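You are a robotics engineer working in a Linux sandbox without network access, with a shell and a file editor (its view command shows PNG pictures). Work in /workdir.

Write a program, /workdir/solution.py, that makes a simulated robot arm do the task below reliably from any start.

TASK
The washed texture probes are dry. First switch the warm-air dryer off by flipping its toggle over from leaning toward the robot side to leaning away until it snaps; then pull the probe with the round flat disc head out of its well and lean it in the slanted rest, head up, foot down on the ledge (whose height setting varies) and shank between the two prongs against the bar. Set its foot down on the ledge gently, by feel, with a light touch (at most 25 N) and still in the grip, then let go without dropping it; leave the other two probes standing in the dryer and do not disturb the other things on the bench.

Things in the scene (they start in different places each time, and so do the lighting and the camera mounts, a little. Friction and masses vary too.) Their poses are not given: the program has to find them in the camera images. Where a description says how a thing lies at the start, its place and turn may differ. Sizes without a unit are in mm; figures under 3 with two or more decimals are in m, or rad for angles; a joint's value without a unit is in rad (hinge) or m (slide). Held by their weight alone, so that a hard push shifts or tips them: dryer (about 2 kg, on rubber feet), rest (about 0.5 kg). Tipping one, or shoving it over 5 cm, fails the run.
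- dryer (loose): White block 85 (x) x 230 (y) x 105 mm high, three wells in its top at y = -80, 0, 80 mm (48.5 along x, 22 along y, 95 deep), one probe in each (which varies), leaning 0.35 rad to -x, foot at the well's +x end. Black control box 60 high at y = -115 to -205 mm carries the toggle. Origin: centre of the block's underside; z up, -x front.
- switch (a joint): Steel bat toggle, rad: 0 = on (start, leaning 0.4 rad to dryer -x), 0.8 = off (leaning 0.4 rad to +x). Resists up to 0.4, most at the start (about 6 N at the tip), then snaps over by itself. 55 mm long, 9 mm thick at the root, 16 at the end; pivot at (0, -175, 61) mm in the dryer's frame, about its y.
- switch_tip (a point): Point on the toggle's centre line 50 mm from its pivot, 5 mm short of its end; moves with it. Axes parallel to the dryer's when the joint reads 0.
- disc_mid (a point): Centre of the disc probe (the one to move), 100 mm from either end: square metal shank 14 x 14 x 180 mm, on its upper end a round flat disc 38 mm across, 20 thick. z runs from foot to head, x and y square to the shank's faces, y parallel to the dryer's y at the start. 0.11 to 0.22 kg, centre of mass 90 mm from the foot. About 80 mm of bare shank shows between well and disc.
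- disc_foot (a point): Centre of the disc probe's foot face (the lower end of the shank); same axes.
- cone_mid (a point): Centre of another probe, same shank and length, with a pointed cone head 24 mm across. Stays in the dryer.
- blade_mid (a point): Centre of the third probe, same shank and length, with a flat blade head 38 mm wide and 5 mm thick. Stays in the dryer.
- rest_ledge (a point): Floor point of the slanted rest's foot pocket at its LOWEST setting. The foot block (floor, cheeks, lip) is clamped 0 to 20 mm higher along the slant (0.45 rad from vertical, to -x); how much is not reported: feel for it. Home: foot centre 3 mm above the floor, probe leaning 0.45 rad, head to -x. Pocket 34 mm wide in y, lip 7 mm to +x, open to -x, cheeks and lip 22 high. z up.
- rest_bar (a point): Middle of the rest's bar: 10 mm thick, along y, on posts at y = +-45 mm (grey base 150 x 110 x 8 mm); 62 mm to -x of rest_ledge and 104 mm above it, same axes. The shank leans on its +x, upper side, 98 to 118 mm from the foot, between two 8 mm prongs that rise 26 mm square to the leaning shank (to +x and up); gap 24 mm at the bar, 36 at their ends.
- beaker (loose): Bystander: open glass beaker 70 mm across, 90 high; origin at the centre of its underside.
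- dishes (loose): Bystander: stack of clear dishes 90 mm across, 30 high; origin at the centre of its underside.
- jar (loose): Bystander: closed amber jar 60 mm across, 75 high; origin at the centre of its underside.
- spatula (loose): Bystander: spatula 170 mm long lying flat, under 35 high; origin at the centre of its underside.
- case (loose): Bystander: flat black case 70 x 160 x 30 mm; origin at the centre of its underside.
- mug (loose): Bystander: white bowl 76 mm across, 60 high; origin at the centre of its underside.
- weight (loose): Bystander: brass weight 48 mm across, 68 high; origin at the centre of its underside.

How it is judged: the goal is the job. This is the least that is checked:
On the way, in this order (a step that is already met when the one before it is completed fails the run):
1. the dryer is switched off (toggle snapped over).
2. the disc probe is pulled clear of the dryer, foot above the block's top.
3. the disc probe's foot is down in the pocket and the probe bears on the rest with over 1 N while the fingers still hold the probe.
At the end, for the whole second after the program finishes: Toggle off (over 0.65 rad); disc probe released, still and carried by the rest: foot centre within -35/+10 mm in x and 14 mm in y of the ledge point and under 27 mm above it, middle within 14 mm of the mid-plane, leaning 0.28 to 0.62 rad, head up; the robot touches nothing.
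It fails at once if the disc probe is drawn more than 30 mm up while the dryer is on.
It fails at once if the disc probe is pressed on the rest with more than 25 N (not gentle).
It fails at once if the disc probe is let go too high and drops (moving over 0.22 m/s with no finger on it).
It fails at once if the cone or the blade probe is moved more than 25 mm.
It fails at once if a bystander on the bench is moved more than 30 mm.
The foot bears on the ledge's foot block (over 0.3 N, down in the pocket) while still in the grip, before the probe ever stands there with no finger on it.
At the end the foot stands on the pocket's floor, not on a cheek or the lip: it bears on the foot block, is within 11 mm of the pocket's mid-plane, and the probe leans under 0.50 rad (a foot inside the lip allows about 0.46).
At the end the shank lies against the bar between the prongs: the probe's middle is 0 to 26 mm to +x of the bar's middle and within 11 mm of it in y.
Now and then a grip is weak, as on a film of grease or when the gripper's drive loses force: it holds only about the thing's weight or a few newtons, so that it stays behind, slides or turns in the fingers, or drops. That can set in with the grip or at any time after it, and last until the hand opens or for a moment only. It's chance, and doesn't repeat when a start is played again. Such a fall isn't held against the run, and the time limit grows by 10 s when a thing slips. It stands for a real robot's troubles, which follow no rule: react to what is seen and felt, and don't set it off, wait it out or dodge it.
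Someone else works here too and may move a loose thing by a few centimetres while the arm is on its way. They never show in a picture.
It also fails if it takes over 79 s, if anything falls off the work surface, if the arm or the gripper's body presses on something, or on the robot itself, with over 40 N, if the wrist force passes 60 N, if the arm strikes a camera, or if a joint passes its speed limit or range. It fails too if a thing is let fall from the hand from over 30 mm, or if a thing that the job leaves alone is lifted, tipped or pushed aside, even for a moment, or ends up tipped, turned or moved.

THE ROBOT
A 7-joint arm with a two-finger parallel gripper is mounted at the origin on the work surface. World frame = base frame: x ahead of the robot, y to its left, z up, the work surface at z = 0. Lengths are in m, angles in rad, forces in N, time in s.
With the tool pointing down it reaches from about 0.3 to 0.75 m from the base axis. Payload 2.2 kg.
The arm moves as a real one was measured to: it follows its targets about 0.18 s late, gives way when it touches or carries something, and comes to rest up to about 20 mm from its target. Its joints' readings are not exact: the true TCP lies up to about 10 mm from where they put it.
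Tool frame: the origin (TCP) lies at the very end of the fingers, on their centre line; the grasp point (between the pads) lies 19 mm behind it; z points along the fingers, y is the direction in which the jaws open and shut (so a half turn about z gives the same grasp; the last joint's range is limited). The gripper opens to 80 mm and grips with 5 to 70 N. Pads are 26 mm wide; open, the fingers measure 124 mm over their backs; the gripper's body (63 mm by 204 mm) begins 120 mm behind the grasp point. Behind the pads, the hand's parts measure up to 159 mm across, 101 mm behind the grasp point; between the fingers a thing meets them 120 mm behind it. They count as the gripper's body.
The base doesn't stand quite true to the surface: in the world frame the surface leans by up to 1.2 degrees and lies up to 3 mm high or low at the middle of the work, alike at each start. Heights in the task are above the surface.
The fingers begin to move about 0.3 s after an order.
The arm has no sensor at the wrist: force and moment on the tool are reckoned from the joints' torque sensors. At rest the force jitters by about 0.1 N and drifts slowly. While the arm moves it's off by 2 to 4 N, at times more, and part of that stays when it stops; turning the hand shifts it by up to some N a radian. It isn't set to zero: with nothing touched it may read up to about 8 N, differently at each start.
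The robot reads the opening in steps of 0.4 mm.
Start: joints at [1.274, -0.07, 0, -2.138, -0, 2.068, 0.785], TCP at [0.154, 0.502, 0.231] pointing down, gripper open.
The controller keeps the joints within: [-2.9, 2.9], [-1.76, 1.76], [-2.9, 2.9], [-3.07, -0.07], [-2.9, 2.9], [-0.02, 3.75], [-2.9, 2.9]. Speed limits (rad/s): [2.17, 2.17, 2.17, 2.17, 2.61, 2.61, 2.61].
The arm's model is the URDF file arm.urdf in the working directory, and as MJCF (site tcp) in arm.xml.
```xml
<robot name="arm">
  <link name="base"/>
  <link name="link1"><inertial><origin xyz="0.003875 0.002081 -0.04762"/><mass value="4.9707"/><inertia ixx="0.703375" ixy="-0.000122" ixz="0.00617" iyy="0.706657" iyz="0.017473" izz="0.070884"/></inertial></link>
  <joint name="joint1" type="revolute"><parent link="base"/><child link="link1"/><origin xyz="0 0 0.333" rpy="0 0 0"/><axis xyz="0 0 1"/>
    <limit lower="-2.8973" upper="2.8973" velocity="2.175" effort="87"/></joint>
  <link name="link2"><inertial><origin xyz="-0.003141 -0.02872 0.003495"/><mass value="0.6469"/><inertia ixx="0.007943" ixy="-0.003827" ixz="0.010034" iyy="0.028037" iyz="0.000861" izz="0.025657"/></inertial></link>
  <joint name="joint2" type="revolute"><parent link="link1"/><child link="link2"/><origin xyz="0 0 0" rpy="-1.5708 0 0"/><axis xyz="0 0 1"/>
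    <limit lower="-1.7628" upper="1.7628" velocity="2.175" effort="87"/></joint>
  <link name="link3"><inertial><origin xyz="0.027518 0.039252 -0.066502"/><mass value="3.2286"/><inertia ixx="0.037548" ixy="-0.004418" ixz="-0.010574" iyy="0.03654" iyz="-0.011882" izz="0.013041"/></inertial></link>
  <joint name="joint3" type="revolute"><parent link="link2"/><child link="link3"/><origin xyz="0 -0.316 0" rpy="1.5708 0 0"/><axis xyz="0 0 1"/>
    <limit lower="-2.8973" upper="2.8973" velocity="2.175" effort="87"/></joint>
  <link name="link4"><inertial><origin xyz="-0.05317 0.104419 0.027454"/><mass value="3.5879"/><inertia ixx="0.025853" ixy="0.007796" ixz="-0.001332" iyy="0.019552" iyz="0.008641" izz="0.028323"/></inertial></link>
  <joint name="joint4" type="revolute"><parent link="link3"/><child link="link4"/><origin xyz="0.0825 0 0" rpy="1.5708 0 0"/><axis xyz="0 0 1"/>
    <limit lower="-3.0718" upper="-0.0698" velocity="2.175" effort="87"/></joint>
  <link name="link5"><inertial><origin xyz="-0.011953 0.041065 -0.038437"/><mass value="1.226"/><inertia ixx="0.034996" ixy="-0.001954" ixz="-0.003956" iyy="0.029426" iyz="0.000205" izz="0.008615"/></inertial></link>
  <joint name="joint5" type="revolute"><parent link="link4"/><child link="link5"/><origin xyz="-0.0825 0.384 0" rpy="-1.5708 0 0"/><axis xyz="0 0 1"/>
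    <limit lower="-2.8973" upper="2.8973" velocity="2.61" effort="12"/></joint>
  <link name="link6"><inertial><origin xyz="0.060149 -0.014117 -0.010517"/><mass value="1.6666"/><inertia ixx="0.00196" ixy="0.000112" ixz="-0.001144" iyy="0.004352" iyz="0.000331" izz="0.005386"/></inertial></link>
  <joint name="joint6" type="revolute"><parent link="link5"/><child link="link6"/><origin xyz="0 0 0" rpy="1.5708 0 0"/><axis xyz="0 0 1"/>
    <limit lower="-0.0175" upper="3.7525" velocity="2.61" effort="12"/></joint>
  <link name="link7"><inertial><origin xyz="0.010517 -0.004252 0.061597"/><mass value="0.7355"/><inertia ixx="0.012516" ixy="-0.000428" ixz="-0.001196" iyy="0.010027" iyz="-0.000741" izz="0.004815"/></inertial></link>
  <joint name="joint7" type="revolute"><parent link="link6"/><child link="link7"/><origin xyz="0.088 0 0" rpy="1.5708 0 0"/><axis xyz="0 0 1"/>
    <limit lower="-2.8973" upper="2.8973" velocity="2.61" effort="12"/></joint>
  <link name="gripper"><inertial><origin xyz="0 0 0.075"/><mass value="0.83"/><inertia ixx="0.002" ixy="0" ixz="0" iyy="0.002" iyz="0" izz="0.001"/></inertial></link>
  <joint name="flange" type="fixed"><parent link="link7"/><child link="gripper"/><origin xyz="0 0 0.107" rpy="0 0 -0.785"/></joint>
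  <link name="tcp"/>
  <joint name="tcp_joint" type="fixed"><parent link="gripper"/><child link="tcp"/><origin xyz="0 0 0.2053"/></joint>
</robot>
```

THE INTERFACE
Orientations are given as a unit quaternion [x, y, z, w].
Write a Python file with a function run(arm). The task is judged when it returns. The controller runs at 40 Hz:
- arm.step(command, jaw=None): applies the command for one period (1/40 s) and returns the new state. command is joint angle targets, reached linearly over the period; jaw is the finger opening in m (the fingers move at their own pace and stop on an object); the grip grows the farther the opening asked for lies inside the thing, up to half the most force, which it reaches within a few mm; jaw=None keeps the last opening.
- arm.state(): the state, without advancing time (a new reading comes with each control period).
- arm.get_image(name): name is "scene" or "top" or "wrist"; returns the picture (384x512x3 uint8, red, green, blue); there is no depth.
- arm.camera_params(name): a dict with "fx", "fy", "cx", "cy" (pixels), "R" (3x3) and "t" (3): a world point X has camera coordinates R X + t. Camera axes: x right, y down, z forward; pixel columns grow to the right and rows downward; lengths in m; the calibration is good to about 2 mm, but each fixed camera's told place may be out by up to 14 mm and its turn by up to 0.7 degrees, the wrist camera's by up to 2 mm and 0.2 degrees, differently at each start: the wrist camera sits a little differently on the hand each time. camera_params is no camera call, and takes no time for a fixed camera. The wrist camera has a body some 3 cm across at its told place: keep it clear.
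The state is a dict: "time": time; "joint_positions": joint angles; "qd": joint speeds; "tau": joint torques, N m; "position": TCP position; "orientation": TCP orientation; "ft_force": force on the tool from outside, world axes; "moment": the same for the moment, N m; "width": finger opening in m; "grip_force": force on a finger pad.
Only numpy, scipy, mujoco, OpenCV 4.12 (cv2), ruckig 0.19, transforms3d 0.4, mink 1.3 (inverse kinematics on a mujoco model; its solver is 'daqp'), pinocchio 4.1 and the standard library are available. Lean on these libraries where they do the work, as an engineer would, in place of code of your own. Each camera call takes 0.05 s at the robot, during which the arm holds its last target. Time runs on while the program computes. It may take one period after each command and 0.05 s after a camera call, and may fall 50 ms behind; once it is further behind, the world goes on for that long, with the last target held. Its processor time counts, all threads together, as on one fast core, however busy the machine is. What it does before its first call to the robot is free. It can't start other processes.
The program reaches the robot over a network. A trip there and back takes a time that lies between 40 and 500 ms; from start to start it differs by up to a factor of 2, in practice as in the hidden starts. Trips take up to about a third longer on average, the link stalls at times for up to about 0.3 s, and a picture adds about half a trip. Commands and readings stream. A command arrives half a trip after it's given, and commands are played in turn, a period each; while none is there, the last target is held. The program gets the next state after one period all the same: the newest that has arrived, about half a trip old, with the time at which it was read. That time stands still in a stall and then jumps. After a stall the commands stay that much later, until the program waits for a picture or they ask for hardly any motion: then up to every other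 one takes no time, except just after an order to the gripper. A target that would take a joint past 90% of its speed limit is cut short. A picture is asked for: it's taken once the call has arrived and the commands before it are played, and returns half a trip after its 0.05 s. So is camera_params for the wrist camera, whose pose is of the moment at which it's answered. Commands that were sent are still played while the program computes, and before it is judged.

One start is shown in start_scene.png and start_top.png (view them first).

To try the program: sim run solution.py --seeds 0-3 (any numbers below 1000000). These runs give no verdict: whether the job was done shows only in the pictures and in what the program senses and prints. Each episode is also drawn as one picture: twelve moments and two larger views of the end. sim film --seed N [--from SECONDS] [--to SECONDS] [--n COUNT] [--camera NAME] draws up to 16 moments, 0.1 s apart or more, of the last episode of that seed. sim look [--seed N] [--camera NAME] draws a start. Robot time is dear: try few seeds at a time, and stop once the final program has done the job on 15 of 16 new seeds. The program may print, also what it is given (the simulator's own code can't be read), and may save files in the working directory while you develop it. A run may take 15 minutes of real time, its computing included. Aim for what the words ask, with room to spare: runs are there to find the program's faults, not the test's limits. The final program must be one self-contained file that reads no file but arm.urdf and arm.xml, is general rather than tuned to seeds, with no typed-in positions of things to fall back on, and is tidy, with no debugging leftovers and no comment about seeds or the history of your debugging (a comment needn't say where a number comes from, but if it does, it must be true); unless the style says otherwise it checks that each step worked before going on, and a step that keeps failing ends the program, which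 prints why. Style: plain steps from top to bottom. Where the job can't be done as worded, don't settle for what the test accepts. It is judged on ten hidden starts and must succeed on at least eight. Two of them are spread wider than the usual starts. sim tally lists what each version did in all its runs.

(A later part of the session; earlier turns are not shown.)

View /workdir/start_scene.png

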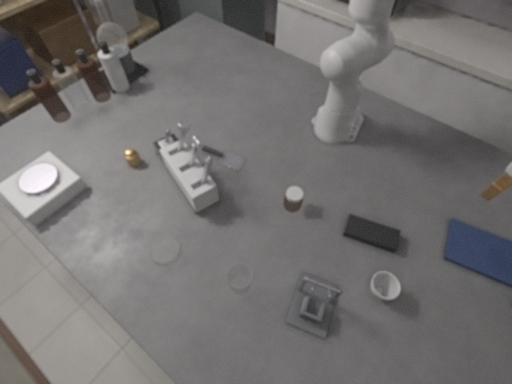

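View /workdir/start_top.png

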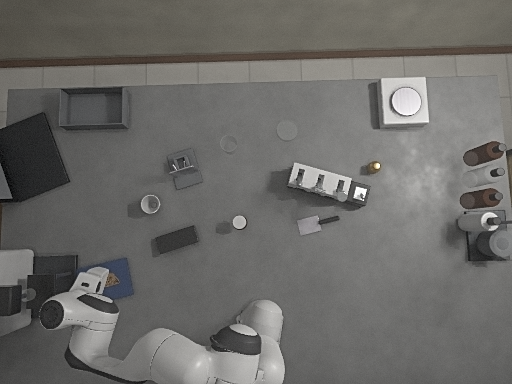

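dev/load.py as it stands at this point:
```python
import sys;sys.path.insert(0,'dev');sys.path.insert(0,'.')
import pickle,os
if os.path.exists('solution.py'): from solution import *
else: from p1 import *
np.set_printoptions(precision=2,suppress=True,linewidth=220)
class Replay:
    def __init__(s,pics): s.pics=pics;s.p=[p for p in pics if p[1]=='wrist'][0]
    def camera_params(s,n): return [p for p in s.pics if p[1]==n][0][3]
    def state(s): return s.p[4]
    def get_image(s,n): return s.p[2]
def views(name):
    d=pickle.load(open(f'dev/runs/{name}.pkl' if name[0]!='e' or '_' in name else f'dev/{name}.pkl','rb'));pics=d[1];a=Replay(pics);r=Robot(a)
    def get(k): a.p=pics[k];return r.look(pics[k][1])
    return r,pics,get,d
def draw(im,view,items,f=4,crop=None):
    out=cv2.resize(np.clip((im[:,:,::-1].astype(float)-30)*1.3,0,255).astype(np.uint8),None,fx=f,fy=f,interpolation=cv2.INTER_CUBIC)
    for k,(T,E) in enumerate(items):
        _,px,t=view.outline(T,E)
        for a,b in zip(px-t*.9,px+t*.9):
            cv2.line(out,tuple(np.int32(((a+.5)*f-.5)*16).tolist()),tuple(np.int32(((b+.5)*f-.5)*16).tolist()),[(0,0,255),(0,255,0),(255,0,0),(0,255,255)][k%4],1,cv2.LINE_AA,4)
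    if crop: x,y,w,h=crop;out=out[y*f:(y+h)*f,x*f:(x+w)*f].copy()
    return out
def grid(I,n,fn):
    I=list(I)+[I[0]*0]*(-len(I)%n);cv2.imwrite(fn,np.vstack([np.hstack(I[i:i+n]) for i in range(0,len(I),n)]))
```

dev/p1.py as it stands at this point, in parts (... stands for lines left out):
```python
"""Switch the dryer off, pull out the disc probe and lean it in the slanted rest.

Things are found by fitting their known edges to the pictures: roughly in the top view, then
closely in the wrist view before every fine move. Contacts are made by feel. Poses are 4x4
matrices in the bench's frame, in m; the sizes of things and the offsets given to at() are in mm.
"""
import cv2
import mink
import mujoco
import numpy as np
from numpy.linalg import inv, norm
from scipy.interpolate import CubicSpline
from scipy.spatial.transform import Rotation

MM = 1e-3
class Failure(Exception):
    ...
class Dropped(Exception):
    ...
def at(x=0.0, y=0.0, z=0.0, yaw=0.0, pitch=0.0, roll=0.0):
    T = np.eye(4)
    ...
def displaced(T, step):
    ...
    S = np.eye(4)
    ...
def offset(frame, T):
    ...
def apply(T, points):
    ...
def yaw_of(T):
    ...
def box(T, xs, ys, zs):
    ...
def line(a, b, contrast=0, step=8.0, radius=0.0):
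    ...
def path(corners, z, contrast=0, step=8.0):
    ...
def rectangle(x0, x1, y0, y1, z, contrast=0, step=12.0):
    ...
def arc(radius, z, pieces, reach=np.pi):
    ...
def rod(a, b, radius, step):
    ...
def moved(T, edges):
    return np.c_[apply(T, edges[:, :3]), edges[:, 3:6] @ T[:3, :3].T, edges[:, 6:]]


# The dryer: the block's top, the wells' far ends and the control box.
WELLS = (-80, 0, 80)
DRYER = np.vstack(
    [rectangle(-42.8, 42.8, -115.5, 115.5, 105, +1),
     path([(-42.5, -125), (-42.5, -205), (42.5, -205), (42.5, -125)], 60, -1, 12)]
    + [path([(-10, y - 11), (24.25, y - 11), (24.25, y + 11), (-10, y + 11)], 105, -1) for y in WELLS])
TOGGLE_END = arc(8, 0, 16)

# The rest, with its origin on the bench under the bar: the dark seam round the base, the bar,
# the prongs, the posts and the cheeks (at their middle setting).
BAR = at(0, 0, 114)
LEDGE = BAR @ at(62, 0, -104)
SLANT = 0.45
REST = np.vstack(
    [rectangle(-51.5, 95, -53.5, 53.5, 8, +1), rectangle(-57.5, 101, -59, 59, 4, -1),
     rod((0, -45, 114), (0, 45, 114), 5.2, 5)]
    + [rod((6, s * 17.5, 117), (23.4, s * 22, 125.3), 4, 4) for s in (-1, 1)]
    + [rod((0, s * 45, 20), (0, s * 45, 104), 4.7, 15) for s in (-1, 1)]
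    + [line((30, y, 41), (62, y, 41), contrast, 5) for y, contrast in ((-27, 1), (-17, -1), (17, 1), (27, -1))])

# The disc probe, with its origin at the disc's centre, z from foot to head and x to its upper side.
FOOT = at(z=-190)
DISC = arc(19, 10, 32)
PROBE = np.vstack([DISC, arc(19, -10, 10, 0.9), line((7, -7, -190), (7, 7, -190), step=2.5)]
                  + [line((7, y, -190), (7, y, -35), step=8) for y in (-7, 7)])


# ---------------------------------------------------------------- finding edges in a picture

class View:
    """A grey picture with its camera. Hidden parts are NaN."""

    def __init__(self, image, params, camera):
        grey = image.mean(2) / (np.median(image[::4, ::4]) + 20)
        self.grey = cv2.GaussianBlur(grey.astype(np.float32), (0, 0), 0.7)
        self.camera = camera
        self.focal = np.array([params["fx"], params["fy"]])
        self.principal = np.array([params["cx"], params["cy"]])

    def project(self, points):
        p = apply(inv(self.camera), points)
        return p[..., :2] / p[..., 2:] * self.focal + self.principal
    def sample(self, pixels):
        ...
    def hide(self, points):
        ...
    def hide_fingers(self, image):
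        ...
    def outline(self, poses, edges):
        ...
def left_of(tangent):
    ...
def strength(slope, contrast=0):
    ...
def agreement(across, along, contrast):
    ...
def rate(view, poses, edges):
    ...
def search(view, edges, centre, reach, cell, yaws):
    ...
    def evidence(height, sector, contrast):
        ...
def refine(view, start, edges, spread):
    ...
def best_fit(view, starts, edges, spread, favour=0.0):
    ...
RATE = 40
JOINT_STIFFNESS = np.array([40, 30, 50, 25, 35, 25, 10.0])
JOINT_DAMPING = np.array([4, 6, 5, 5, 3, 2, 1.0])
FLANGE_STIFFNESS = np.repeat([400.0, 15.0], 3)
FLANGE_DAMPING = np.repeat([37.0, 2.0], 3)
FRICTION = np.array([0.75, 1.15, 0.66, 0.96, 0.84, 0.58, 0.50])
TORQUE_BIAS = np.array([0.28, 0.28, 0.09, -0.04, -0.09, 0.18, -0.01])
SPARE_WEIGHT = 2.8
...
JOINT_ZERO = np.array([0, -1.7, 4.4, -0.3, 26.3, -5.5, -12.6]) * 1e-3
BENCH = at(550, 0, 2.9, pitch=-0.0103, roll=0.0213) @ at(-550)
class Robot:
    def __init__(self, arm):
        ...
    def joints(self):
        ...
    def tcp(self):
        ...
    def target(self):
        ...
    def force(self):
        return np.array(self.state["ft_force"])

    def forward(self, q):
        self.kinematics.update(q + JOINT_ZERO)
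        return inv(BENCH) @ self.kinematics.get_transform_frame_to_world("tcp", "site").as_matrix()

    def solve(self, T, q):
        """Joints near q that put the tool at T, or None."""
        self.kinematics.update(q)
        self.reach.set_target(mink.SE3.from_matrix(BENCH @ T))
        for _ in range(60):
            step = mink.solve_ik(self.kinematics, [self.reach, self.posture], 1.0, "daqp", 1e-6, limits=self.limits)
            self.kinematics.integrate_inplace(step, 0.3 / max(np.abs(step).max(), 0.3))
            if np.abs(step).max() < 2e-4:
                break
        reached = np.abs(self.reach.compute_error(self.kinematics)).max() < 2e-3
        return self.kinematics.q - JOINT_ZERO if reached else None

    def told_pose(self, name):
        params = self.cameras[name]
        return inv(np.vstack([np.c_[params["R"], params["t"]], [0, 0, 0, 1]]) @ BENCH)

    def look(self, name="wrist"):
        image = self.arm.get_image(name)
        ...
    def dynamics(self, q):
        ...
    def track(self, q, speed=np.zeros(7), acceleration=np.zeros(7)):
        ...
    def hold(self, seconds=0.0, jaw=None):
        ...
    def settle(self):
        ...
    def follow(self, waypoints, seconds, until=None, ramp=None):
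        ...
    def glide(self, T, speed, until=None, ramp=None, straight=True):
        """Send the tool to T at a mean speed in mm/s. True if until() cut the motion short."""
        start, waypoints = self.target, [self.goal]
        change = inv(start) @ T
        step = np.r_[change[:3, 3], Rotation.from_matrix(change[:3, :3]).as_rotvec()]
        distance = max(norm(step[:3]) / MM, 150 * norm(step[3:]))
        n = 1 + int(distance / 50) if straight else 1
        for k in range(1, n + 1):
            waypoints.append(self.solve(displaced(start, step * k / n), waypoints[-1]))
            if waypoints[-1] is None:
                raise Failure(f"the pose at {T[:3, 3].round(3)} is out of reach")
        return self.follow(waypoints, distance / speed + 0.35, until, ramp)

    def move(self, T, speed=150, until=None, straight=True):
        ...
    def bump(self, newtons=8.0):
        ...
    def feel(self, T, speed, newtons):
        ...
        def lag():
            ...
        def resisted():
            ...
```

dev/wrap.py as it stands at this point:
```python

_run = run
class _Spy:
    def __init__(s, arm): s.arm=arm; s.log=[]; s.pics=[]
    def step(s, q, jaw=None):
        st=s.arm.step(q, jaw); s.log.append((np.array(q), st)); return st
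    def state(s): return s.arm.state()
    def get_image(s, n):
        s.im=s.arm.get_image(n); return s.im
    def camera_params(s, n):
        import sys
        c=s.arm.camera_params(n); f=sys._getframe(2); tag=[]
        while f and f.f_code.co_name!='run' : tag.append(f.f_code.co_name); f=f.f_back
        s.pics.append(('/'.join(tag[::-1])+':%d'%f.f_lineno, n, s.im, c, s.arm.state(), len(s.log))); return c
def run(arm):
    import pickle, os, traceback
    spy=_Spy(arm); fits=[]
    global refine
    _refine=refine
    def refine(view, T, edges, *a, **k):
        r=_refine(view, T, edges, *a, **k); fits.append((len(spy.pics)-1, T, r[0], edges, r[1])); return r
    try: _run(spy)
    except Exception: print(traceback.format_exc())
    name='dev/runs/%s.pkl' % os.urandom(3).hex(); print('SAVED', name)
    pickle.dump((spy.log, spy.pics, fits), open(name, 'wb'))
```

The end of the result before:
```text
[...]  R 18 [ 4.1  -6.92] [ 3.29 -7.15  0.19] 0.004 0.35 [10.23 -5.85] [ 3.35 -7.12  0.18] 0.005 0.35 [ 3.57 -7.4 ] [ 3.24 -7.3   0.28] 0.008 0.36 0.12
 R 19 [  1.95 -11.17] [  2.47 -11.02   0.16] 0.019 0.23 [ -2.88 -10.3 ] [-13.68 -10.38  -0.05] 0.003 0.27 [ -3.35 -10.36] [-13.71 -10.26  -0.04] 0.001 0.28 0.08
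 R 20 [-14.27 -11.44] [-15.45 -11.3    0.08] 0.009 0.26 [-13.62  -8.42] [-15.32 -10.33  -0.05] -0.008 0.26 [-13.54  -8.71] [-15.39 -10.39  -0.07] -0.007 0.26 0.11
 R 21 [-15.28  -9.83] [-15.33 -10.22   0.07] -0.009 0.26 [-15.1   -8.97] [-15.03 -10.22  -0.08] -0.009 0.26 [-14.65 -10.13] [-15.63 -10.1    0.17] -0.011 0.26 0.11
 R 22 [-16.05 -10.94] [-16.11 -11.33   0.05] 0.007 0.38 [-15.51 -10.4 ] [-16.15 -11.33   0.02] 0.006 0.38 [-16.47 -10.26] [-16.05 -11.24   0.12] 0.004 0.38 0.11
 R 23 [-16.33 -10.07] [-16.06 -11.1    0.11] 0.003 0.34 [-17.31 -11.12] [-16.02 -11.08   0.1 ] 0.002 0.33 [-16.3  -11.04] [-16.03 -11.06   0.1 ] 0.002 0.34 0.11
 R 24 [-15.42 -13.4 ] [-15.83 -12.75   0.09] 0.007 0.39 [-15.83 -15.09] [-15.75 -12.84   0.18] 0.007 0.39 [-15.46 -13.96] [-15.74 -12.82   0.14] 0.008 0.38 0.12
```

```bash
cd /workdir; cat > dev/t7.py <<'EOF'
from load import *;import itertools
def seat(w): return at(17.7,w,12.4,pitch=-.356)@at(z=190)
TD={'e1':(657.6,-214.4,-.75,0,[7,10]),'a_2':(612.5,-164,-.54,0,[1,6]),'b_3':(452.9,-221.5,-.02,80,[3,8]),'b_4':(700,-16,-.21,-80,[3,8]),'b_5':(624.8,-37.4,-.14,0,[3,8])}
BL=np.vstack([rectangle(-2.5,2.5,-19,19,10,0,4)]+[line((2.5,y,-15),(2.5,y,10),step=6) for y in(-19,19)]);CO=arc(12,-12,20)
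I=[]
for n,t in TD.items():
    r,pics,get,d=views(n)
    for k in t[4]:
        v=get(k);T,q=best_fit(v,[at(*t[:2],yaw=t[2])],DRYER,[5,5,2,.003,.003,.03])
        S=np.array([[rate(v,[T@seat(w)@at(x,y) for x in(-2,-1,0,1,2) for y in range(-4,5)],E).max() for w in WELLS] for E in(DISC,BL,CO)])
        P=sorted([(round(sum(S[i,p[i]] for i in range(3)),2),WELLS[p[0]]) for p in itertools.permutations(range(3))],reverse=True)
        print(n,k,t[3],S.tolist() and S.round(2).tolist(),'margin',round(P[0][0]-[x for x in P if x[1]!=P[0][1]][0][0],2),P[0][1])
        c=v.project((T@seat(0))[:3,3]);I.append(draw(pics[k][2],v,[(T@seat(w),np.vstack([BL,CO])) for w in WELLS if w!=t[3]],4,(int(c[0])-125,int(c[1])-45,250,80)))
grid(I,2,'dev/a.png')
EOF
python3 dev/t7.py
```

View /workdir/dev/a.png

```text
e1 7 0 [[0.11, 0.84, 0.3], [0.14, 0.23, 0.79], [0.72, 0.21, 0.44]] margin 1.1 0
e1 10 0 [[0.2, 0.75, 0.16], [0.4, 0.22, 0.77], [0.51, 0.28, 0.32]] margin 0.78 0
a_2 1 0 [[0.11, 0.42, 0.17], [0.46, 0.25, 0.21], [0.37, 0.2, 0.73]] margin 0.53 0
a_2 6 0 [[0.23, 0.53, 0.2], [0.56, 0.36, 0.2], [0.32, 0.31, 0.77]] margin 0.49 0
b_3 3 80 [[0.28, 0.25, 0.56], [0.53, 0.24, 0.16], [0.46, 0.55, 0.24]] margin 0.61 80
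b_3 8 80 [[0.14, 0.08, 0.69], [0.54, 0.29, 0.25], [0.16, 0.33, 0.22]] margin 0.72 80
b_4 3 -80 [[0.77, 0.28, 0.13], [0.13, 0.64, 0.14], [0.3, 0.28, 0.63]] margin 0.97 -80
b_4 8 -80 [[0.83, 0.18, 0.07], [0.21, 0.75, 0.15], [0.17, 0.37, 0.3]] margin 0.88 -80
b_5 3 0 [[0.34, 0.54, 0.15], [0.28, 0.31, 0.79], [0.7, 0.26, 0.33]] margin 0.65 0
b_5 8 0 [[0.11, 0.43, 0.27], [0.17, 0.24, 0.68], [0.54, 0.17, 0.32]] margin 0.6 0
```

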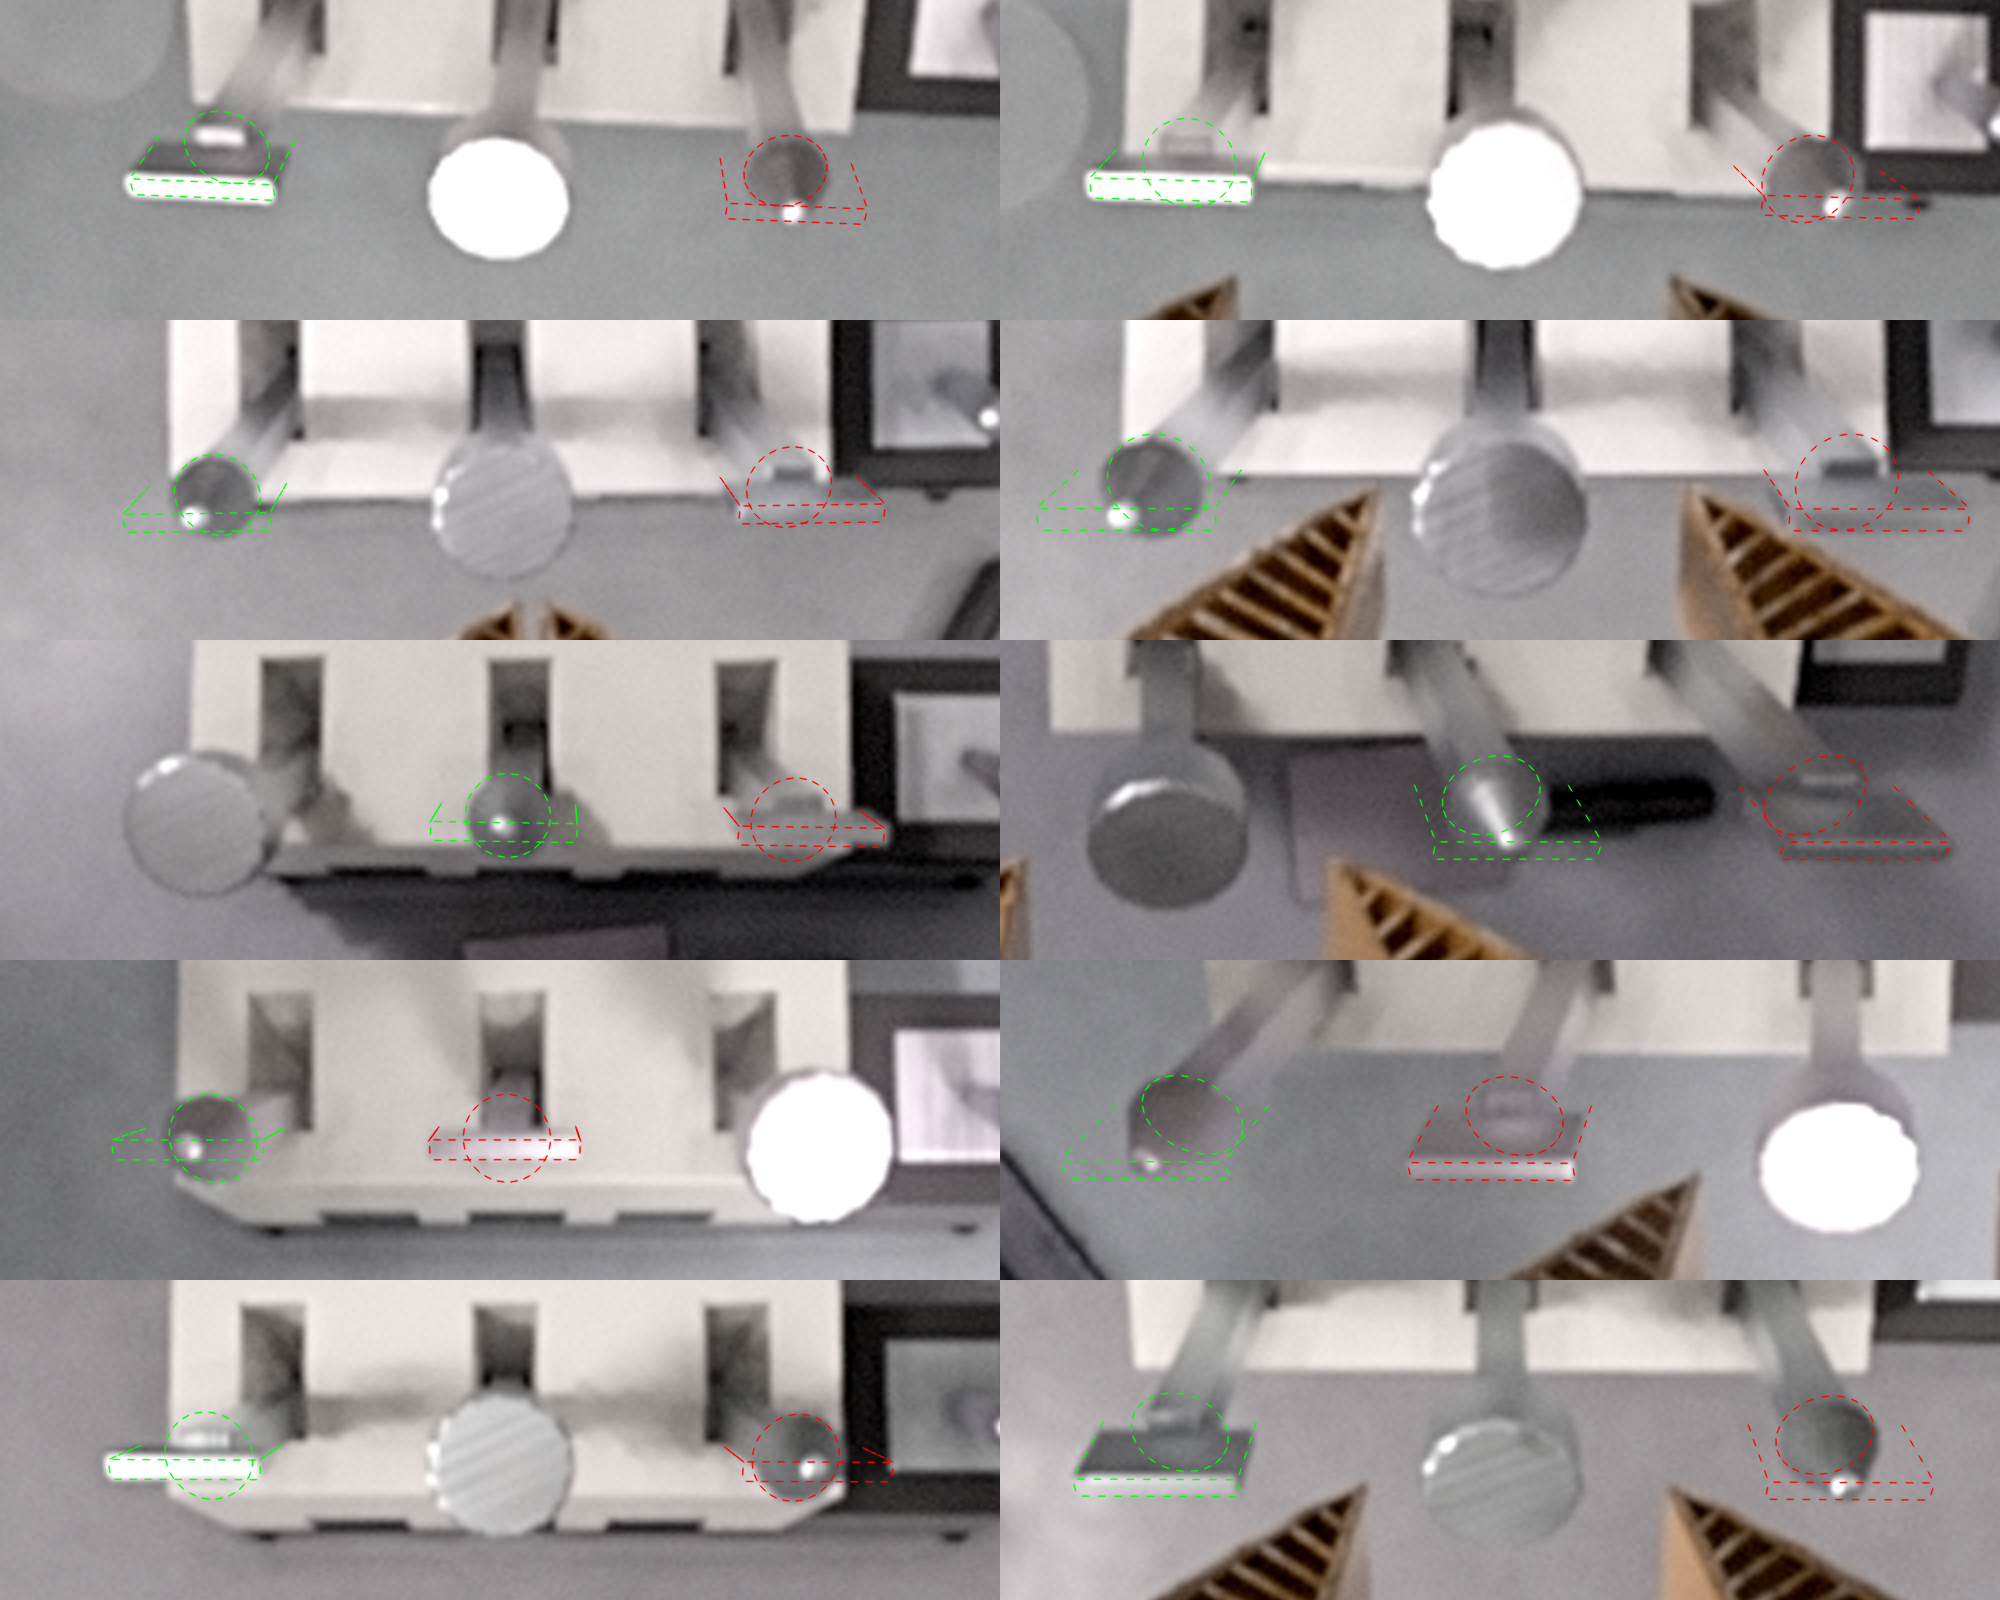

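```bash
cd /workdir; python3 - <<'EOF'
s=open('dev/p1.py').read()
s=s.replace('''import cv2
''','''from itertools import permutations, product

import cv2
''',1)
s=s.replace('''
# The disc probe, with its origin''','''# From the top camera the bar is only a bright stripe and the pocket a dark patch.
REST_AFAR = np.vstack(
    [rectangle(-50, 94, -52, 52, 8, +1, 8), rectangle(-58, 102, -60, 60, 4, -1, 8),
     rectangle(-4, 4, -45, 45, 114, +1, 5), path([(28, -17), (64, -17), (64, 17), (28, 17)], 41, -1, 5)])

# The disc probe, with its origin''')
s=s.replace("# The disc probe, with its origin at the disc's centre,","# The probes, with the origin in the middle of the head,")
s=s.replace('''for y in (-7, 7)])

''','''for y in (-7, 7)])
PROBE_TOP = PROBE[PROBE[:, 2] > -85 * MM]
CONE = arc(12, -10, 20)
BLADE = np.vstack([rectangle(-2.5, 2.5, -19, 19, 10, step=4)]
                  + [line((2.5, y, -15), (2.5, y, 10), step=6) for y in (-19, 19)])
# The disc probe on the bench, on its disc's rim and its foot's edge, with the foot toward +x.
LYING = at(z=19, pitch=-np.arccos(12 / 190))
PROBE_OUTLINE = np.vstack(
    [line((4, y, -190), (4, y, -14), step=8) for y in (-7, 7)]
    + [line((0, y, -10), (0, y, 10), step=4) for y in (-19, 19)]
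    + [arc(19, z, 8, 1.4) for z in (-10, 10)] + [line((4, -7, -190), (4, 7, -190), step=3.5)])

''')
s=s.replace('''        start, waypoints = self.target, [self.goal]
        change = inv(start) @ T
        step = np.r_[change[:3, 3], Rotation.from_matrix(change[:3, :3]).as_rotvec()]
        distance = max(norm(step[:3]) / MM, 150 * norm(step[3:]))
        n = 1 + int(distance / 50) if straight else 1
        for k in range(1, n + 1):
            waypoints.append(self.solve(displaced(start, step * k / n), waypoints[-1]))
            if waypoints[-1] is None:
                raise Failure(f"the pose at {T[:3, 3].round(3)} is out of reach")
''','''        start, waypoints = self.target, [self.goal]
        change = inv(start) @ T
        step = np.r_[change[:3, 3], Rotation.from_matrix(change[:3, :3]).as_rotvec()]
        distance = max(norm(step[:3]) / MM, 150 * norm(step[3:]))
        n = 1 + int(distance / 50) if straight else 1
        for k in range(1, n + 1):
            waypoints.append(self.solve(displaced(start, step * k / n), waypoints[-1]))
''')
a=s.index('    def solve(');b=s.index('    def told_pose')
s=s[:a]+'''    def solve(self, T, near):
        """Joints that put the tool at T. The last joint goes the long way round if it has to."""
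        self.reach.set_target(mink.SE3.from_matrix(BENCH @ T))
        for last in (near[6], -2.0, 2.0):
            self.kinematics.update(np.r_[near[:6], last])
            for _ in range(50):
                step = mink.solve_ik(self.kinematics, [self.reach, self.posture], 1, "daqp", 1e-6, limits=self.limits)
                self.kinematics.integrate_inplace(step, 0.3 / max(np.abs(step).max(), 0.3))
                if np.abs(step).max() < 2e-4:
                    break
            if np.abs(self.reach.compute_error(self.kinematics)).max() < 2e-3:
                return self.kinematics.q - JOINT_ZERO
        raise Failure(f"the pose at {T[:3, 3].round(3)} is out of reach")

'''+s[b:]
open('dev/p1.py','w').write(s)
EOF
cat > dev/p2.py <<'EOF'


# ---------------------------------------------------------------- the job
TRIES = 4
JAW_PUSH, JAW_OPEN, JAW_GRIP = 0.004, 0.056, 0.020
# The hand holds the disc at an angle to the shank, which keeps foot, pocket and bar in the camera's view.
GRIP_ANGLE = 0.3
GRIP_DEPTH = 22
PROBE_WEIGHT = 1.6
TOUCH_LEAN = 0.27
CARRY_HEIGHT = 160


def tool(frame, x=0.0, y=0.0, z=0.0, tilt=0.0, roll=0.0):
    """The tool pointing down at a point of a frame, tilted toward the frame's +x and +y."""
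    return frame @ at(x, y, z, pitch=-tilt, roll=np.pi + roll)


def in_hand(x=0.0, depth=GRIP_DEPTH, angle=GRIP_ANGLE):
    """The probe in the tool's frame."""
    return at(x, 0, -depth, pitch=angle, roll=np.pi)


def angle_in_hand(held):
    return np.arctan2(-held[0, 2], -held[2, 2])


def in_well(well, foot=17.7, side=0.0):
    """A probe in the dryer's frame, its foot that far along the well and its shank on the rim."""
    lean = np.arctan2(foot + 16.8, 92.6)
    return at(foot, well, 12.4, pitch=-lean, roll=-side / 190) @ inv(FOOT)


def level(T):
    return at(*T[:2, 3] / MM, yaw=yaw_of(T))


def locate(view, edges, guess, name):
    """Find a thing near where it last stood; someone may have moved it since."""
    guess = level(guess)
    for reach in (60, 130):
        yaws = yaw_of(guess) + np.arange(-0.24, 0.25, 0.04) * reach / 60
        found = search(view, edges, guess[:2, 3] / MM, (reach, reach), 2, yaws)[0]
        starts = [guess, found, found @ at(5), found @ at(-5)]
        T, rating = best_fit(view, starts, edges, (5, 5, 1.5, 0.003, 0.003, 0.03), favour=0.03)
        if rating > 0.2:
            return T
    raise Failure(f"the {name} is not to be seen")


class Job:
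    def __init__(self, robot):
        self.robot = robot
        self.first_view = self.dryer = self.rest = self.well = self.held = None

    def say(self, text):
        print(f"{self.robot.state['time']:5.1f} s  {text}")

    def see_dryer(self):
        view = self.robot.look()
        self.dryer = locate(view, DRYER, self.dryer, "dryer")
        return view

    def survey(self):
        """Find the dryer and the rest in the top view, anywhere in the arm's reach."""
        self.first_view = self.robot.look("top")
        view = copy.deepcopy(self.first_view)
        self.dryer = search(view, DRYER, (550, 0), (280, 520), 4, np.arange(-1.6, 1.61, 0.06))[0]
        view.hide(box(self.dryer, (-50, 50), (-215, 125), (0, 105)))
        self.rest = search(view, REST_AFAR, (550, 0), (280, 520), 4, np.arange(-1.6, 1.61, 0.08))[0]
        self.say(f"dryer near {self.dryer[:2, 3].round(2)}, rest near {self.rest[:2, 3].round(2)}")

    def find_disc(self):
        """Tell the three heads apart: which order of disc, blade and cone fits best?"""
        self.robot.hold(jaw=JAW_PUSH)
        ratings = np.zeros((3, 3))
        for x, tilt in ((-110, 0.35), (-60, 0.1), (-90, 0.2)):
            self.robot.move(tool(self.dryer, x, -10, 270, tilt), 500, straight=False)
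            view = self.see_dryer()
            for k, well in enumerate(WELLS):
                poses = [self.dryer @ in_well(well) @ at(*xy) for xy in product(range(-2, 3), range(-6, 7))]
                ratings[:, k] += [rate(view, poses, head).max() for head in (DISC, BLADE, CONE)]
            totals = [max(ratings[(0, 1, 2), order].sum() for order in permutations(range(3)) if order[0] == k)
                      for k in range(3)]
            lead = max(totals) - np.median(totals)
            if lead > 0.3:
                self.well = WELLS[np.argmax(totals)]
                self.say(f"the disc probe is in the well at y = {self.well} mm (lead {lead:.2f})")
                return
        raise Failure("cannot tell which probe has the disc")

    def switch_off(self):
        """Push the toggle past its middle with the closed fingers, the hand leaning away from the probes."""
        robot = self.robot

        def finger(x, z):
            return tool(self.dryer, x, -170 - 0.2 * (z - 82), z, tilt=0.12, roll=0.25)

        def in_place(T):
            return norm(offset(T, robot.tcp)) < 6

        robot.glide(finger(-55, 245), 300)
        robot.move(finger(-50, 135), 250, robot.bump(12))
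        self.see_dryer()
        for _ in range(TRIES):
            if not in_place(finger(-50, 135)):
                robot.move(finger(-50, 135))
            robot.move(finger(-46, 82), 100, robot.bump())
            self.see_dryer()
            if in_place(finger(-46, 82)):
                blocked = robot.bump(16)
                robot.glide(finger(14, 82), 30, lambda: offset(self.dryer, robot.tcp)[0] > -12 or blocked(), ramp=0.2)
                robot.move(finger(-50, 135))
            else:
                robot.move(at(z=55) @ robot.target)
            view = self.see_dryer()
            ends = [self.dryer @ at(0, -175, 61, pitch=lean) @ at(z=47, pitch=-lean) for lean in (-0.4, 0.4)]
            on, off = (best_fit(view, [end], TOGGLE_END, (1, 1, 0, 0, 0, 0))[1] for end in ends)
            if off > max(on + 0.08, 0.2):
                self.say(f"the dryer is off (toggle seen off {off:.2f}, on {on:.2f})")
                robot.glide(finger(-55, 250), 300)
                return
        raise Failure("the toggle did not snap over")

    def see_probe_in_well(self):
        """The disc probe's pose in its well, or None. After a slip it may stand there differently."""
        view = self.see_dryer()
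        usual = [self.dryer @ in_well(self.well, side=side) for side in range(-8, 9)]
        others = [self.dryer @ at(y=self.well, yaw=turn) @ in_well(0, foot, side)
                  for turn, foot, side in product((0, np.pi), np.arange(-8, 17.8, 0.8), range(-14, 15, 2))]
        starts = [poses[rate(view, poses, DISC).argmax()] for poses in (usual, others)]
        probe, rating = best_fit(view, starts, DISC, (1.5, 1.5, 1, 0, 0, 0), favour=0.15)
        self.say(f"disc at {offset(self.dryer @ in_well(self.well), probe).round(1)} rating {rating:.2f}")
        return probe if rating > 0.27 else None

    def close_on_disc(self):
        """Close the fingers. True if they hold something of the disc's width, firmly."""
        self.robot.hold(0.8, JAW_GRIP)
        self.robot.settle()
        state = self.robot.state
        self.say(f"gripped {state['width'] / MM:.1f} mm with {state['grip_force']:.0f} N")
        return 0.031 < state["width"] < 0.040 and state["grip_force"] > 20

    def let_go(self):
        self.robot.load = 0.0
        self.robot.hold(0.7, JAW_OPEN)

    def lost(self):
        return self.robot.state["width"] < 0.030

    def carry(self, T, speed, until=None, straight=True):
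        """Move with the probe in hand."""
        stopped = self.robot.move(T, speed, lambda: self.lost() or (until and until()), straight)
        if self.lost():
            raise Dropped
        return stopped

    def see_held(self):
        """Look whether the probe has slid or turned in the fingers. Returns the view without the probe."""
        view, tcp = self.robot.look(), self.robot.tcp
        if self.lost():
            raise Dropped
        slipped = tcp @ SLIPS[rate(view, tcp @ SLIPS, PROBE).argmax()]
        firm, rating = best_fit(view, [tcp @ self.held], PROBE, (0.7, 0.7, 0.7, 0, 0.005, 0))
        slipped, better = best_fit(view, [slipped], PROBE, (1.5, 1, 1.5, 0, 0.03, 0))
        self.say(f"held {rating:.2f} {better:.2f} {offset(tcp, firm).round(1)} {offset(tcp, slipped).round(1)} {angle_in_hand(inv(tcp) @ slipped):.3f}")
        if better > rating + 0.1:
            self.held = inv(tcp) @ slipped
            self.say(f"the probe now lies {-self.held[2, 3] / MM:.0f} mm deep in the fingers, "
                     f"at {angle_in_hand(self.held):.2f} rad")
        view.hide(box(tcp @ self.held, (-8, 8), (-9, 9), (-192, 0)))
        view.hide(box(tcp @ self.held, (-20, 20), (-21, 21), (-10, 10)))
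        return view

    def foot_at(self, frame, x, y, z):
        """The tool's pose, about upright, that puts the held probe's foot at a point of a frame."""
        T = tool(frame, tilt=min(0.0, TOUCH_LEAN - angle_in_hand(self.held)))
        return frame @ at(*np.array([x, y, z]) - offset(frame, T @ self.held @ FOOT)) @ inv(frame) @ T

    def take_from_well(self):
        """Grip the disc and draw the probe out. False if the probe is not in its well."""
        robot = self.robot
        robot.hold(jaw=JAW_OPEN)
        probe = self.dryer @ in_well(self.well)
        for _ in range(2 * TRIES):
            grasp = probe @ inv(in_hand())
            robot.move(grasp @ at(z=-70), 250, straight=False)
            probe = self.see_probe_in_well()
            if probe is None:
                return False
            if norm(offset(grasp, probe @ inv(in_hand()))) > 6:
                continue
            robot.move(probe @ inv(in_hand()), 80, robot.bump())
            seated = inv(self.dryer) @ probe
            self.see_dryer()
            probe = self.dryer @ seated
            x, y, z = offset(robot.tcp, probe)
            if norm([x, y, z + GRIP_DEPTH]) < 5:
                if self.close_on_disc():
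                    break
                self.let_go()
            robot.glide(robot.target @ at(z=-70), 120)
        else:
            raise Failure("cannot get a grip on the disc")
        self.held = in_hand(x, -z, angle_in_hand(inv(robot.tcp) @ probe))
        robot.load = PROBE_WEIGHT
        # A little steeper than the shank, so that it comes off the well's rim.
        self.carry(at(*135 * (0.85 * probe[:3, 2] + [0, 0, 0.15])) @ robot.target, 100, robot.bump(15))
        self.see_held()
        if offset(self.dryer, robot.tcp @ self.held @ FOOT)[2] < 105:
            raise Dropped
        self.say("the probe is clear of the dryer")
        # Out in front of the other two probes and along past them.
        x = offset(self.dryer, robot.target @ self.held)[0]
        z = offset(self.dryer, robot.target @ self.held @ FOOT)[2]
        robot.glide(at(*self.dryer[:3, :3] @ [-145 - x, 0, CARRY_HEIGHT - z]) @ robot.target, 150, self.lost)
        past = 150 * np.sign(offset(self.dryer, self.rest)[1])
        robot.glide(self.foot_at(self.dryer, -95, past, CARRY_HEIGHT), 250, self.lost, straight=False)
        return True

    def over_pocket(self, height):
        """The foot that high over the lowest ledge, on a line along the slant a little short of the lip."""
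        return self.foot_at(self.rest @ LEDGE, -5 - min(height, 50) * np.tan(SLANT), 0, height + 2)

    def see_rest(self):
        self.rest = locate(self.see_held(), REST, self.rest, "rest")

    def foot_in_pocket(self):
        x, y, z = offset(self.rest @ LEDGE, self.robot.tcp @ self.held @ FOOT)
        self.say(f"foot {x + z * np.tan(SLANT):.1f} {y:.1f} {z:.1f}")
        return -16 < x + z * np.tan(SLANT) < 9 and abs(y) < 8 and -5 < z < 27

    def line_up(self, height, tolerance):
        """Bring the foot over the pocket by sight. False if the rest has moved too far to follow it down there."""
        for _ in range(TRIES):
            blocked = self.carry(self.over_pocket(height), 200 if height > 100 else 100, self.robot.bump())
            self.see_rest()
            miss = norm(offset(self.over_pocket(height), self.robot.tcp))
            if miss < tolerance:
                return True
            if height < 100 and (blocked or miss > 7):
                break
        return False

    def set_foot_down(self):
        """Lower the foot along the slant until the ledge is felt. True if it stands in the pocket."""
        touched = self.robot.feel(self.over_pocket(-14), 18, 3.5)
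        self.see_rest()
        self.say(f"touched {touched}")
        return touched and self.foot_in_pocket()

    def lean_on_bar(self):
        """Turn the probe about its foot until the bar is felt. True if foot and shank both bear."""
        robot = self.robot
        heel = robot.tcp @ self.held @ FOOT @ at(-7)
        x, _, arm = offset(heel, self.rest @ BAR)
        gap = -x - 5
        pressed = at(z=-3) @ robot.tcp

        def leaning(beyond):
            return heel @ at(pitch=-(gap + beyond) / arm) @ inv(heel) @ pressed

        robot.load = 0.0
        robot.glide(leaning(-4), 40)
        robot.settle()
        on_bar = robot.feel(leaning(10), 15, 1.5)
        on_ledge = robot.feel(at(*-12 * (robot.tcp @ self.held)[:3, 2]) @ robot.target, 15, 1.5)
        self.see_rest()
        x, y, _ = offset(robot.tcp @ self.held, self.rest @ BAR)
        self.say(f"bar {on_bar} ledge {on_ledge} gap {-x - 12:.1f} y {y:.1f}")
        return on_bar and on_ledge and -x - 12 < 6 and abs(y) < 7 and self.foot_in_pocket()

    def seat_in_rest(self):
        robot = self.robot
        self.carry(self.over_pocket(CARRY_HEIGHT - 10), 250, straight=False)
        for _ in range(TRIES):
            self.see_rest()
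            if self.line_up(CARRY_HEIGHT - 10, 8) and self.line_up(48, 2.5) and self.set_foot_down() and self.lean_on_bar():
                self.say("the foot bears on the ledge and the shank on the bar")
                return
            self.say("not seated; lifting the probe to try again")
            robot.load = PROBE_WEIGHT
            robot.glide(at(*30 * (robot.tcp @ self.held)[:3, 2]) @ robot.target, 60)
            z = offset(self.rest, robot.target @ self.held @ FOOT)[2]
            self.carry(at(z=CARRY_HEIGHT - z) @ robot.target, 150)
        raise Failure("cannot seat the probe in the rest")

    def release(self):
        robot = self.robot
        probe = robot.tcp @ self.held
        self.let_go()
        robot.move(robot.tcp @ at(z=-70), 100)
        poses = [probe @ at(*shift) for shift in product(range(-5, 6), range(-5, 6), (-2, 0, 2))]
        if rate(robot.look(), poses, PROBE).max() < 0.2:
            raise Failure("the probe did not stay in the rest")
        self.say("the probe leans in the rest")

    def find_on_bench(self):
        """Park the arm, see what has changed in the top view, and check the likeliest places from close by."""
        robot = self.robot
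        robot.glide(at(z=max(20, 270 - robot.target[2, 3] / MM)) @ robot.target, 250)
        robot.follow([robot.goal, robot.parked], 1.8)
        robot.settle()
        change = robot.look("top")
        change.grey -= self.first_view.grey
        edges = moved(LYING, PROBE_OUTLINE)
        for _ in range(3):
            guess = search(change, edges, (480, 0), (320, 560), 4, np.arange(-np.pi, np.pi, 0.05))[0]
            change.hide(box(guess, (-10, 190), (-15, 15), (10,)))
            middle = guess @ at(90)
            robot.move(tool(at(*middle[:2, 3] / MM, yaw=np.arctan2(middle[1, 3], middle[0, 3])), -70, 0, 260), 500,
                       straight=False)
            view = robot.look()
            turns = np.arange(-0.15, 0.16, 0.025)
            starts = [search(view, edges, end[:2, 3] / MM, (60, 60), 2, yaw_of(end) + turns)[0] @ LYING
                      for end in (guess, guess @ at(180, yaw=np.pi))]
            probe, rating = best_fit(view, starts, PROBE_OUTLINE, (3, 3, 3, 0.03, 0.01, 0))
            self.say(f"lying at {probe[:3, 3].round(3)} rating {rating:.2f}")
            if rating > 0.35:
                return probe
        raise Failure("the dropped probe is not to be found on the bench")

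    def take_from_bench(self, probe):
        """Grip the lying probe's disc lightly and raise it, so that it swivels upright in the fingers."""
        robot = self.robot

        def over_disc():
            return at(*probe[:3, 3] / MM, yaw=np.arctan2(-probe[1, 2], -probe[0, 2]))

        robot.move(tool(over_disc(), -5, 0, 240), 400, straight=False)
        robot.move(tool(over_disc(), -5, 0, 70), 200, robot.bump())
        view = robot.look()
        poses = [probe @ at(0, y, z, roll=turn) for y, z, turn in product(range(-6, 7), range(-6, 7), (-0.03, 0, 0.03))]
        probe, _ = best_fit(view, [poses[rate(view, poses, PROBE_OUTLINE).argmax()]], PROBE_OUTLINE, (3, 2, 2, 0.02, 0.01, 0))
        self.say(f"lying at {probe[:3, 3].round(3)} rating {_:.2f}")
        robot.move(tool(over_disc(), -5, 0, -16), 80, robot.bump())
        robot.hold(0.8, 0.0385)
        for jaw in np.arange(0.0382, 0.033, -0.0003):
            robot.hold(0.5, jaw)
            self.say(f"jaw {jaw / MM:.1f} {robot.state['width'] / MM:.1f} {robot.state['grip_force']:.1f}")
            if robot.state["grip_force"] > 3.5:
                break
        foot, waypoints = level(over_disc()) @ at(190, 0, 7), [robot.goal]
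        for part in np.linspace(0.2, 1, 5):
            lean = 1.5 - 0.7 * part
            head = foot @ at(pitch=-lean) @ inv(FOOT)
            waypoints.append(robot.solve(head @ inv(in_hand(5, 16, 1.5 + (GRIP_ANGLE - 1.5) * part)), waypoints[-1]))
        robot.follow(waypoints, 2.5)
        robot.settle()
        robot.look()
        if not self.close_on_disc():
            raise Dropped
        self.held, robot.load = in_hand(0, 10), PROBE_WEIGHT
        self.carry(at(z=CARRY_HEIGHT) @ robot.target, 150)
        self.see_held()
        self.say("picked the probe up from the bench")


SLIPS = np.array([in_hand(*slip) for slip in product(range(-10, 11, 2), range(0, 41, 2), np.arange(-0.15, 0.8, 0.05))])


def run(arm):
    job = Job(Robot(arm))
    try:
        job.survey()
        job.find_disc()
        job.switch_off()
        for _ in range(TRIES):
            try:
                if not job.take_from_well():
                    job.take_from_bench(job.find_on_bench())
                job.seat_in_rest()
                job.release()
                return
            except Dropped:
                job.say("the probe slipped out of the fingers")
                job.let_go()
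                job.robot.glide(at(z=max(20, 260 - job.robot.target[2, 3] / MM)) @ job.robot.target, 200)
        raise Failure("the probe keeps slipping")
    except Failure as reason:
        job.say(f"stopped: {reason}")
EOF
sed -i 's/^from itertools/import copy\nfrom itertools/' dev/p1.py
cat dev/p1.py dev/p2.py > solution.py
cat > dev/wrap.py <<'EOF'

_run = run
class _Spy:
    def __init__(s, arm): s.arm=arm; s.log=[]; s.pics=[]; s.c={}; s.jaw=None
    def step(s, q, jaw=None):
        st=s.arm.step(q, jaw); s.log.append((np.array(q), st)); return st
    def state(s): return s.arm.state()
    def get_image(s, n):
        import sys
        im=s.arm.get_image(n); f=sys._getframe(2); tag=[]
        while f and f.f_code.co_name!='run' : tag.append(f.f_code.co_name); f=f.f_back
        s.pics.append(('/'.join(tag[::-1]), n, im, s.c.get(n), s.arm.state(), len(s.log))); return im
    def camera_params(s, n):
        c=s.arm.camera_params(n)
        if n not in s.c:
            s.c[n]=c
            if n=='wrist': s.first=('start',n,None,c,s.arm.state(),0)
        return c
def run(arm):
    import pickle, os, traceback
    spy=_Spy(arm); fits=[]
    global best_fit
    _fit=best_fit
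    def best_fit(view, T, edges, *a, **k):
        r=_fit(view, T, edges, *a, **k); fits.append((len(spy.pics), None, r[0], edges, r[1])); return r
    try: _run(spy)
    except Exception: print(traceback.format_exc())
    name='dev/runs/%s.pkl' % os.urandom(3).hex(); print('SAVED', name)
    pickle.dump((spy.log, [spy.first]+spy.pics, fits), open(name, 'wb'))
EOF
cat > dev/show.py <<'EOF'
from load import *
r,pics,get,(log,_,fits)=views(sys.argv[1])
sel=eval(sys.argv[2]) if len(sys.argv)>2 else range(1,len(pics));I=[]
f=int(sys.argv[3]) if len(sys.argv)>3 else 1
for k in sel:
    k%=len(pics);tag,n,im,c,s,_=pics[k];o=draw(im,get(k),[(x[2],x[3]) for x in fits if x[0]==k][-4:],f,(170,70,190,230) if f>2 else None)
    cv2.putText(o,f'{k} {tag[-44:]} t={s["time"]:.1f}',(4,14),0,.45,(0,255,255));I.append(o)
grid(I,4 if f==1 else 2 if f==2 else 2000//(190*f),'dev/a.png')
EOF
cat > dev/t8.py <<'EOF'
from load import *;import time
# in-hand tracking from a wrong belief, on saved pictures
for n,ks in [('a_2',[10,11,12,13,16,18,20]),('b_3',[11,12,14,16,17,18]),('b_4',[11,12,14,16,17,18]),('b_5',[11,12,14,15,16,17])]:
    r,pics,get,d=views(n);j=Job(r);print(n)
    for k in ks:
        get(k);j.held=in_hand();t=time.process_time();j.see_held()
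print(time.process_time()-t, (in_well(0)@at())[:3,3], angle_in_hand(in_hand()), inv(at(pitch=.3,roll=np.pi)@at(z=22))-in_hand())
EOF
python3 dev/t8.py
```

```text
a_2
 21.0 s  held 0.37 0.51 [ -0.2   0.7 -22. ] [ -4.4   1.1 -23.1] 0.143
 21.0 s  the probe now lies 23 mm deep in the fingers, at 0.14 rad
 22.4 s  held 0.21 0.43 [  0.    0.9 -22. ] [ -4.4   0.9 -22.7] 0.002
 22.4 s  the probe now lies 23 mm deep in the fingers, at 0.00 rad
 24.6 s  held 0.09 0.39 [ -0.2   0.1 -22.1] [ -8.6   0.9 -16.1] 0.048
 24.6 s  the probe now lies 16 mm deep in the fingers, at 0.05 rad
 25.7 s  held 0.19 0.45 [ -0.3  -0.2 -22.2] [ -5.6   0.7 -20. ] -0.002
 25.7 s  the probe now lies 20 mm deep in the fingers, at -0.00 rad
 29.7 s  held 0.21 0.59 [ -0.4   0.1 -22.2] [ -2.    0.9 -25.6] 0.034
 29.7 s  the probe now lies 26 mm deep in the fingers, at 0.03 rad
 31.3 s  held 0.19 0.52 [  0.7   0.5 -21.8] [ -4.4   0.9 -22.7] -0.042
 31.3 s  the probe now lies 23 mm deep in the fingers, at -0.04 rad
 35.5 s  held 0.13 0.64 [ -0.1   0.1 -22. ] [  5.7   0.6 -36.4] -0.097
 35.5 s  the probe now lies 36 mm deep in the fingers, at -0.10 rad
b_3
 25.0 s  held 0.64 0.72 [  0.1  -0.7 -21.6] [ -5.8   0.1 -10.5] 0.248
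 28.1 s  held 0.49 0.60 [  0.2  -0.6 -21.6] [ -4.    0.1 -13.8] 0.250
 28.1 s  the probe now lies 14 mm deep in the fingers, at 0.25 rad
 30.9 s  held 0.39 0.49 [  0.1  -0.7 -21.7] [ -4.1   0.2 -14. ] 0.250
 30.9 s  the probe now lies 14 mm deep in the fingers, at 0.25 rad
 36.0 s  held 0.51 0.58 [ -0.1  -0.8 -21.9] [ -4.    0.2 -14.3] 0.250
 39.5 s  held 0.54 0.63 [ -0.9  -0.8 -22. ] [ -4.1   0.2 -14.1] 0.243
 40.7 s  held 0.50 0.56 [  0.1  -0.8 -21.5] [ -4.1  -0.4 -13. ] 0.243
b_4
 21.8 s  held 0.67 0.78 [ -0.6  -0.5 -22. ] [ -4.2   0.1 -16. ] 0.253
 21.8 s  the probe now lies 16 mm deep in the fingers, at 0.25 rad
 24.2 s  held 0.51 0.65 [ -0.8  -0.4 -22.1] [ -4.5   0.4 -15.8] 0.255
 24.2 s  the probe now lies 16 mm deep in the fingers, at 0.25 rad
 26.8 s  held 0.44 0.57 [ -0.8  -0.4 -22. ] [ -4.8   0.6 -14.9] 0.257
 26.8 s  the probe now lies 15 mm deep in the fingers, at 0.26 rad
 29.1 s  held 0.44 0.52 [ -0.9  -0.5 -22. ] [ -4.7   0.4 -15. ] 0.257
 32.3 s  held 0.44 0.52 [ -0.5  -0.5 -22.2] [ -6.5   0.7 -11.9] 0.252
 35.4 s  held 0.44 0.44 [  0.1  -0.6 -22.1] [ -5.3   0.1 -12.6] 0.289
b_5
 21.6 s  held 0.60 0.72 [ -0.2  -0.3 -21.8] [ -4.2   0.5 -15. ] 0.254
 21.6 s  the probe now lies 15 mm deep in the fingers, at 0.25 rad
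 23.8 s  held 0.45 0.56 [ -0.1  -0.2 -21.8] [ -4.6   0.7 -13.7] 0.253
 23.8 s  the probe now lies 14 mm deep in the fingers, at 0.25 rad
 26.4 s  held 0.43 0.53 [ -0.2  -0.3 -21.8] [ -4.6   0.8 -13.6] 0.254
 26.4 s  the probe now lies 14 mm deep in the fingers, at 0.25 rad
 27.7 s  held 0.48 0.56 [  0.1  -0.  -21.7] [ -4.5   0.7 -13.8] 0.255
 30.7 s  held 0.49 0.59 [  0.1  -0.3 -21.9] [ -4.1   0.6 -15.3] 0.255
 34.5 s  held 0.48 0.63 [ -0.4  -0.5 -22. ] [ -4.1   0.5 -15.4] 0.236
 34.5 s  the probe now lies 15 mm deep in the fingers, at 0.24 rad
0.12140531299999946 [-0.05  0.    0.19] 0.30000000000000004 [[ 0. -0. -0.  0.]
 [ 0. -0.  0.  0.]
 [-0. -0. -0.  0.]
 [ 0.  0.  0.  0.]]
```

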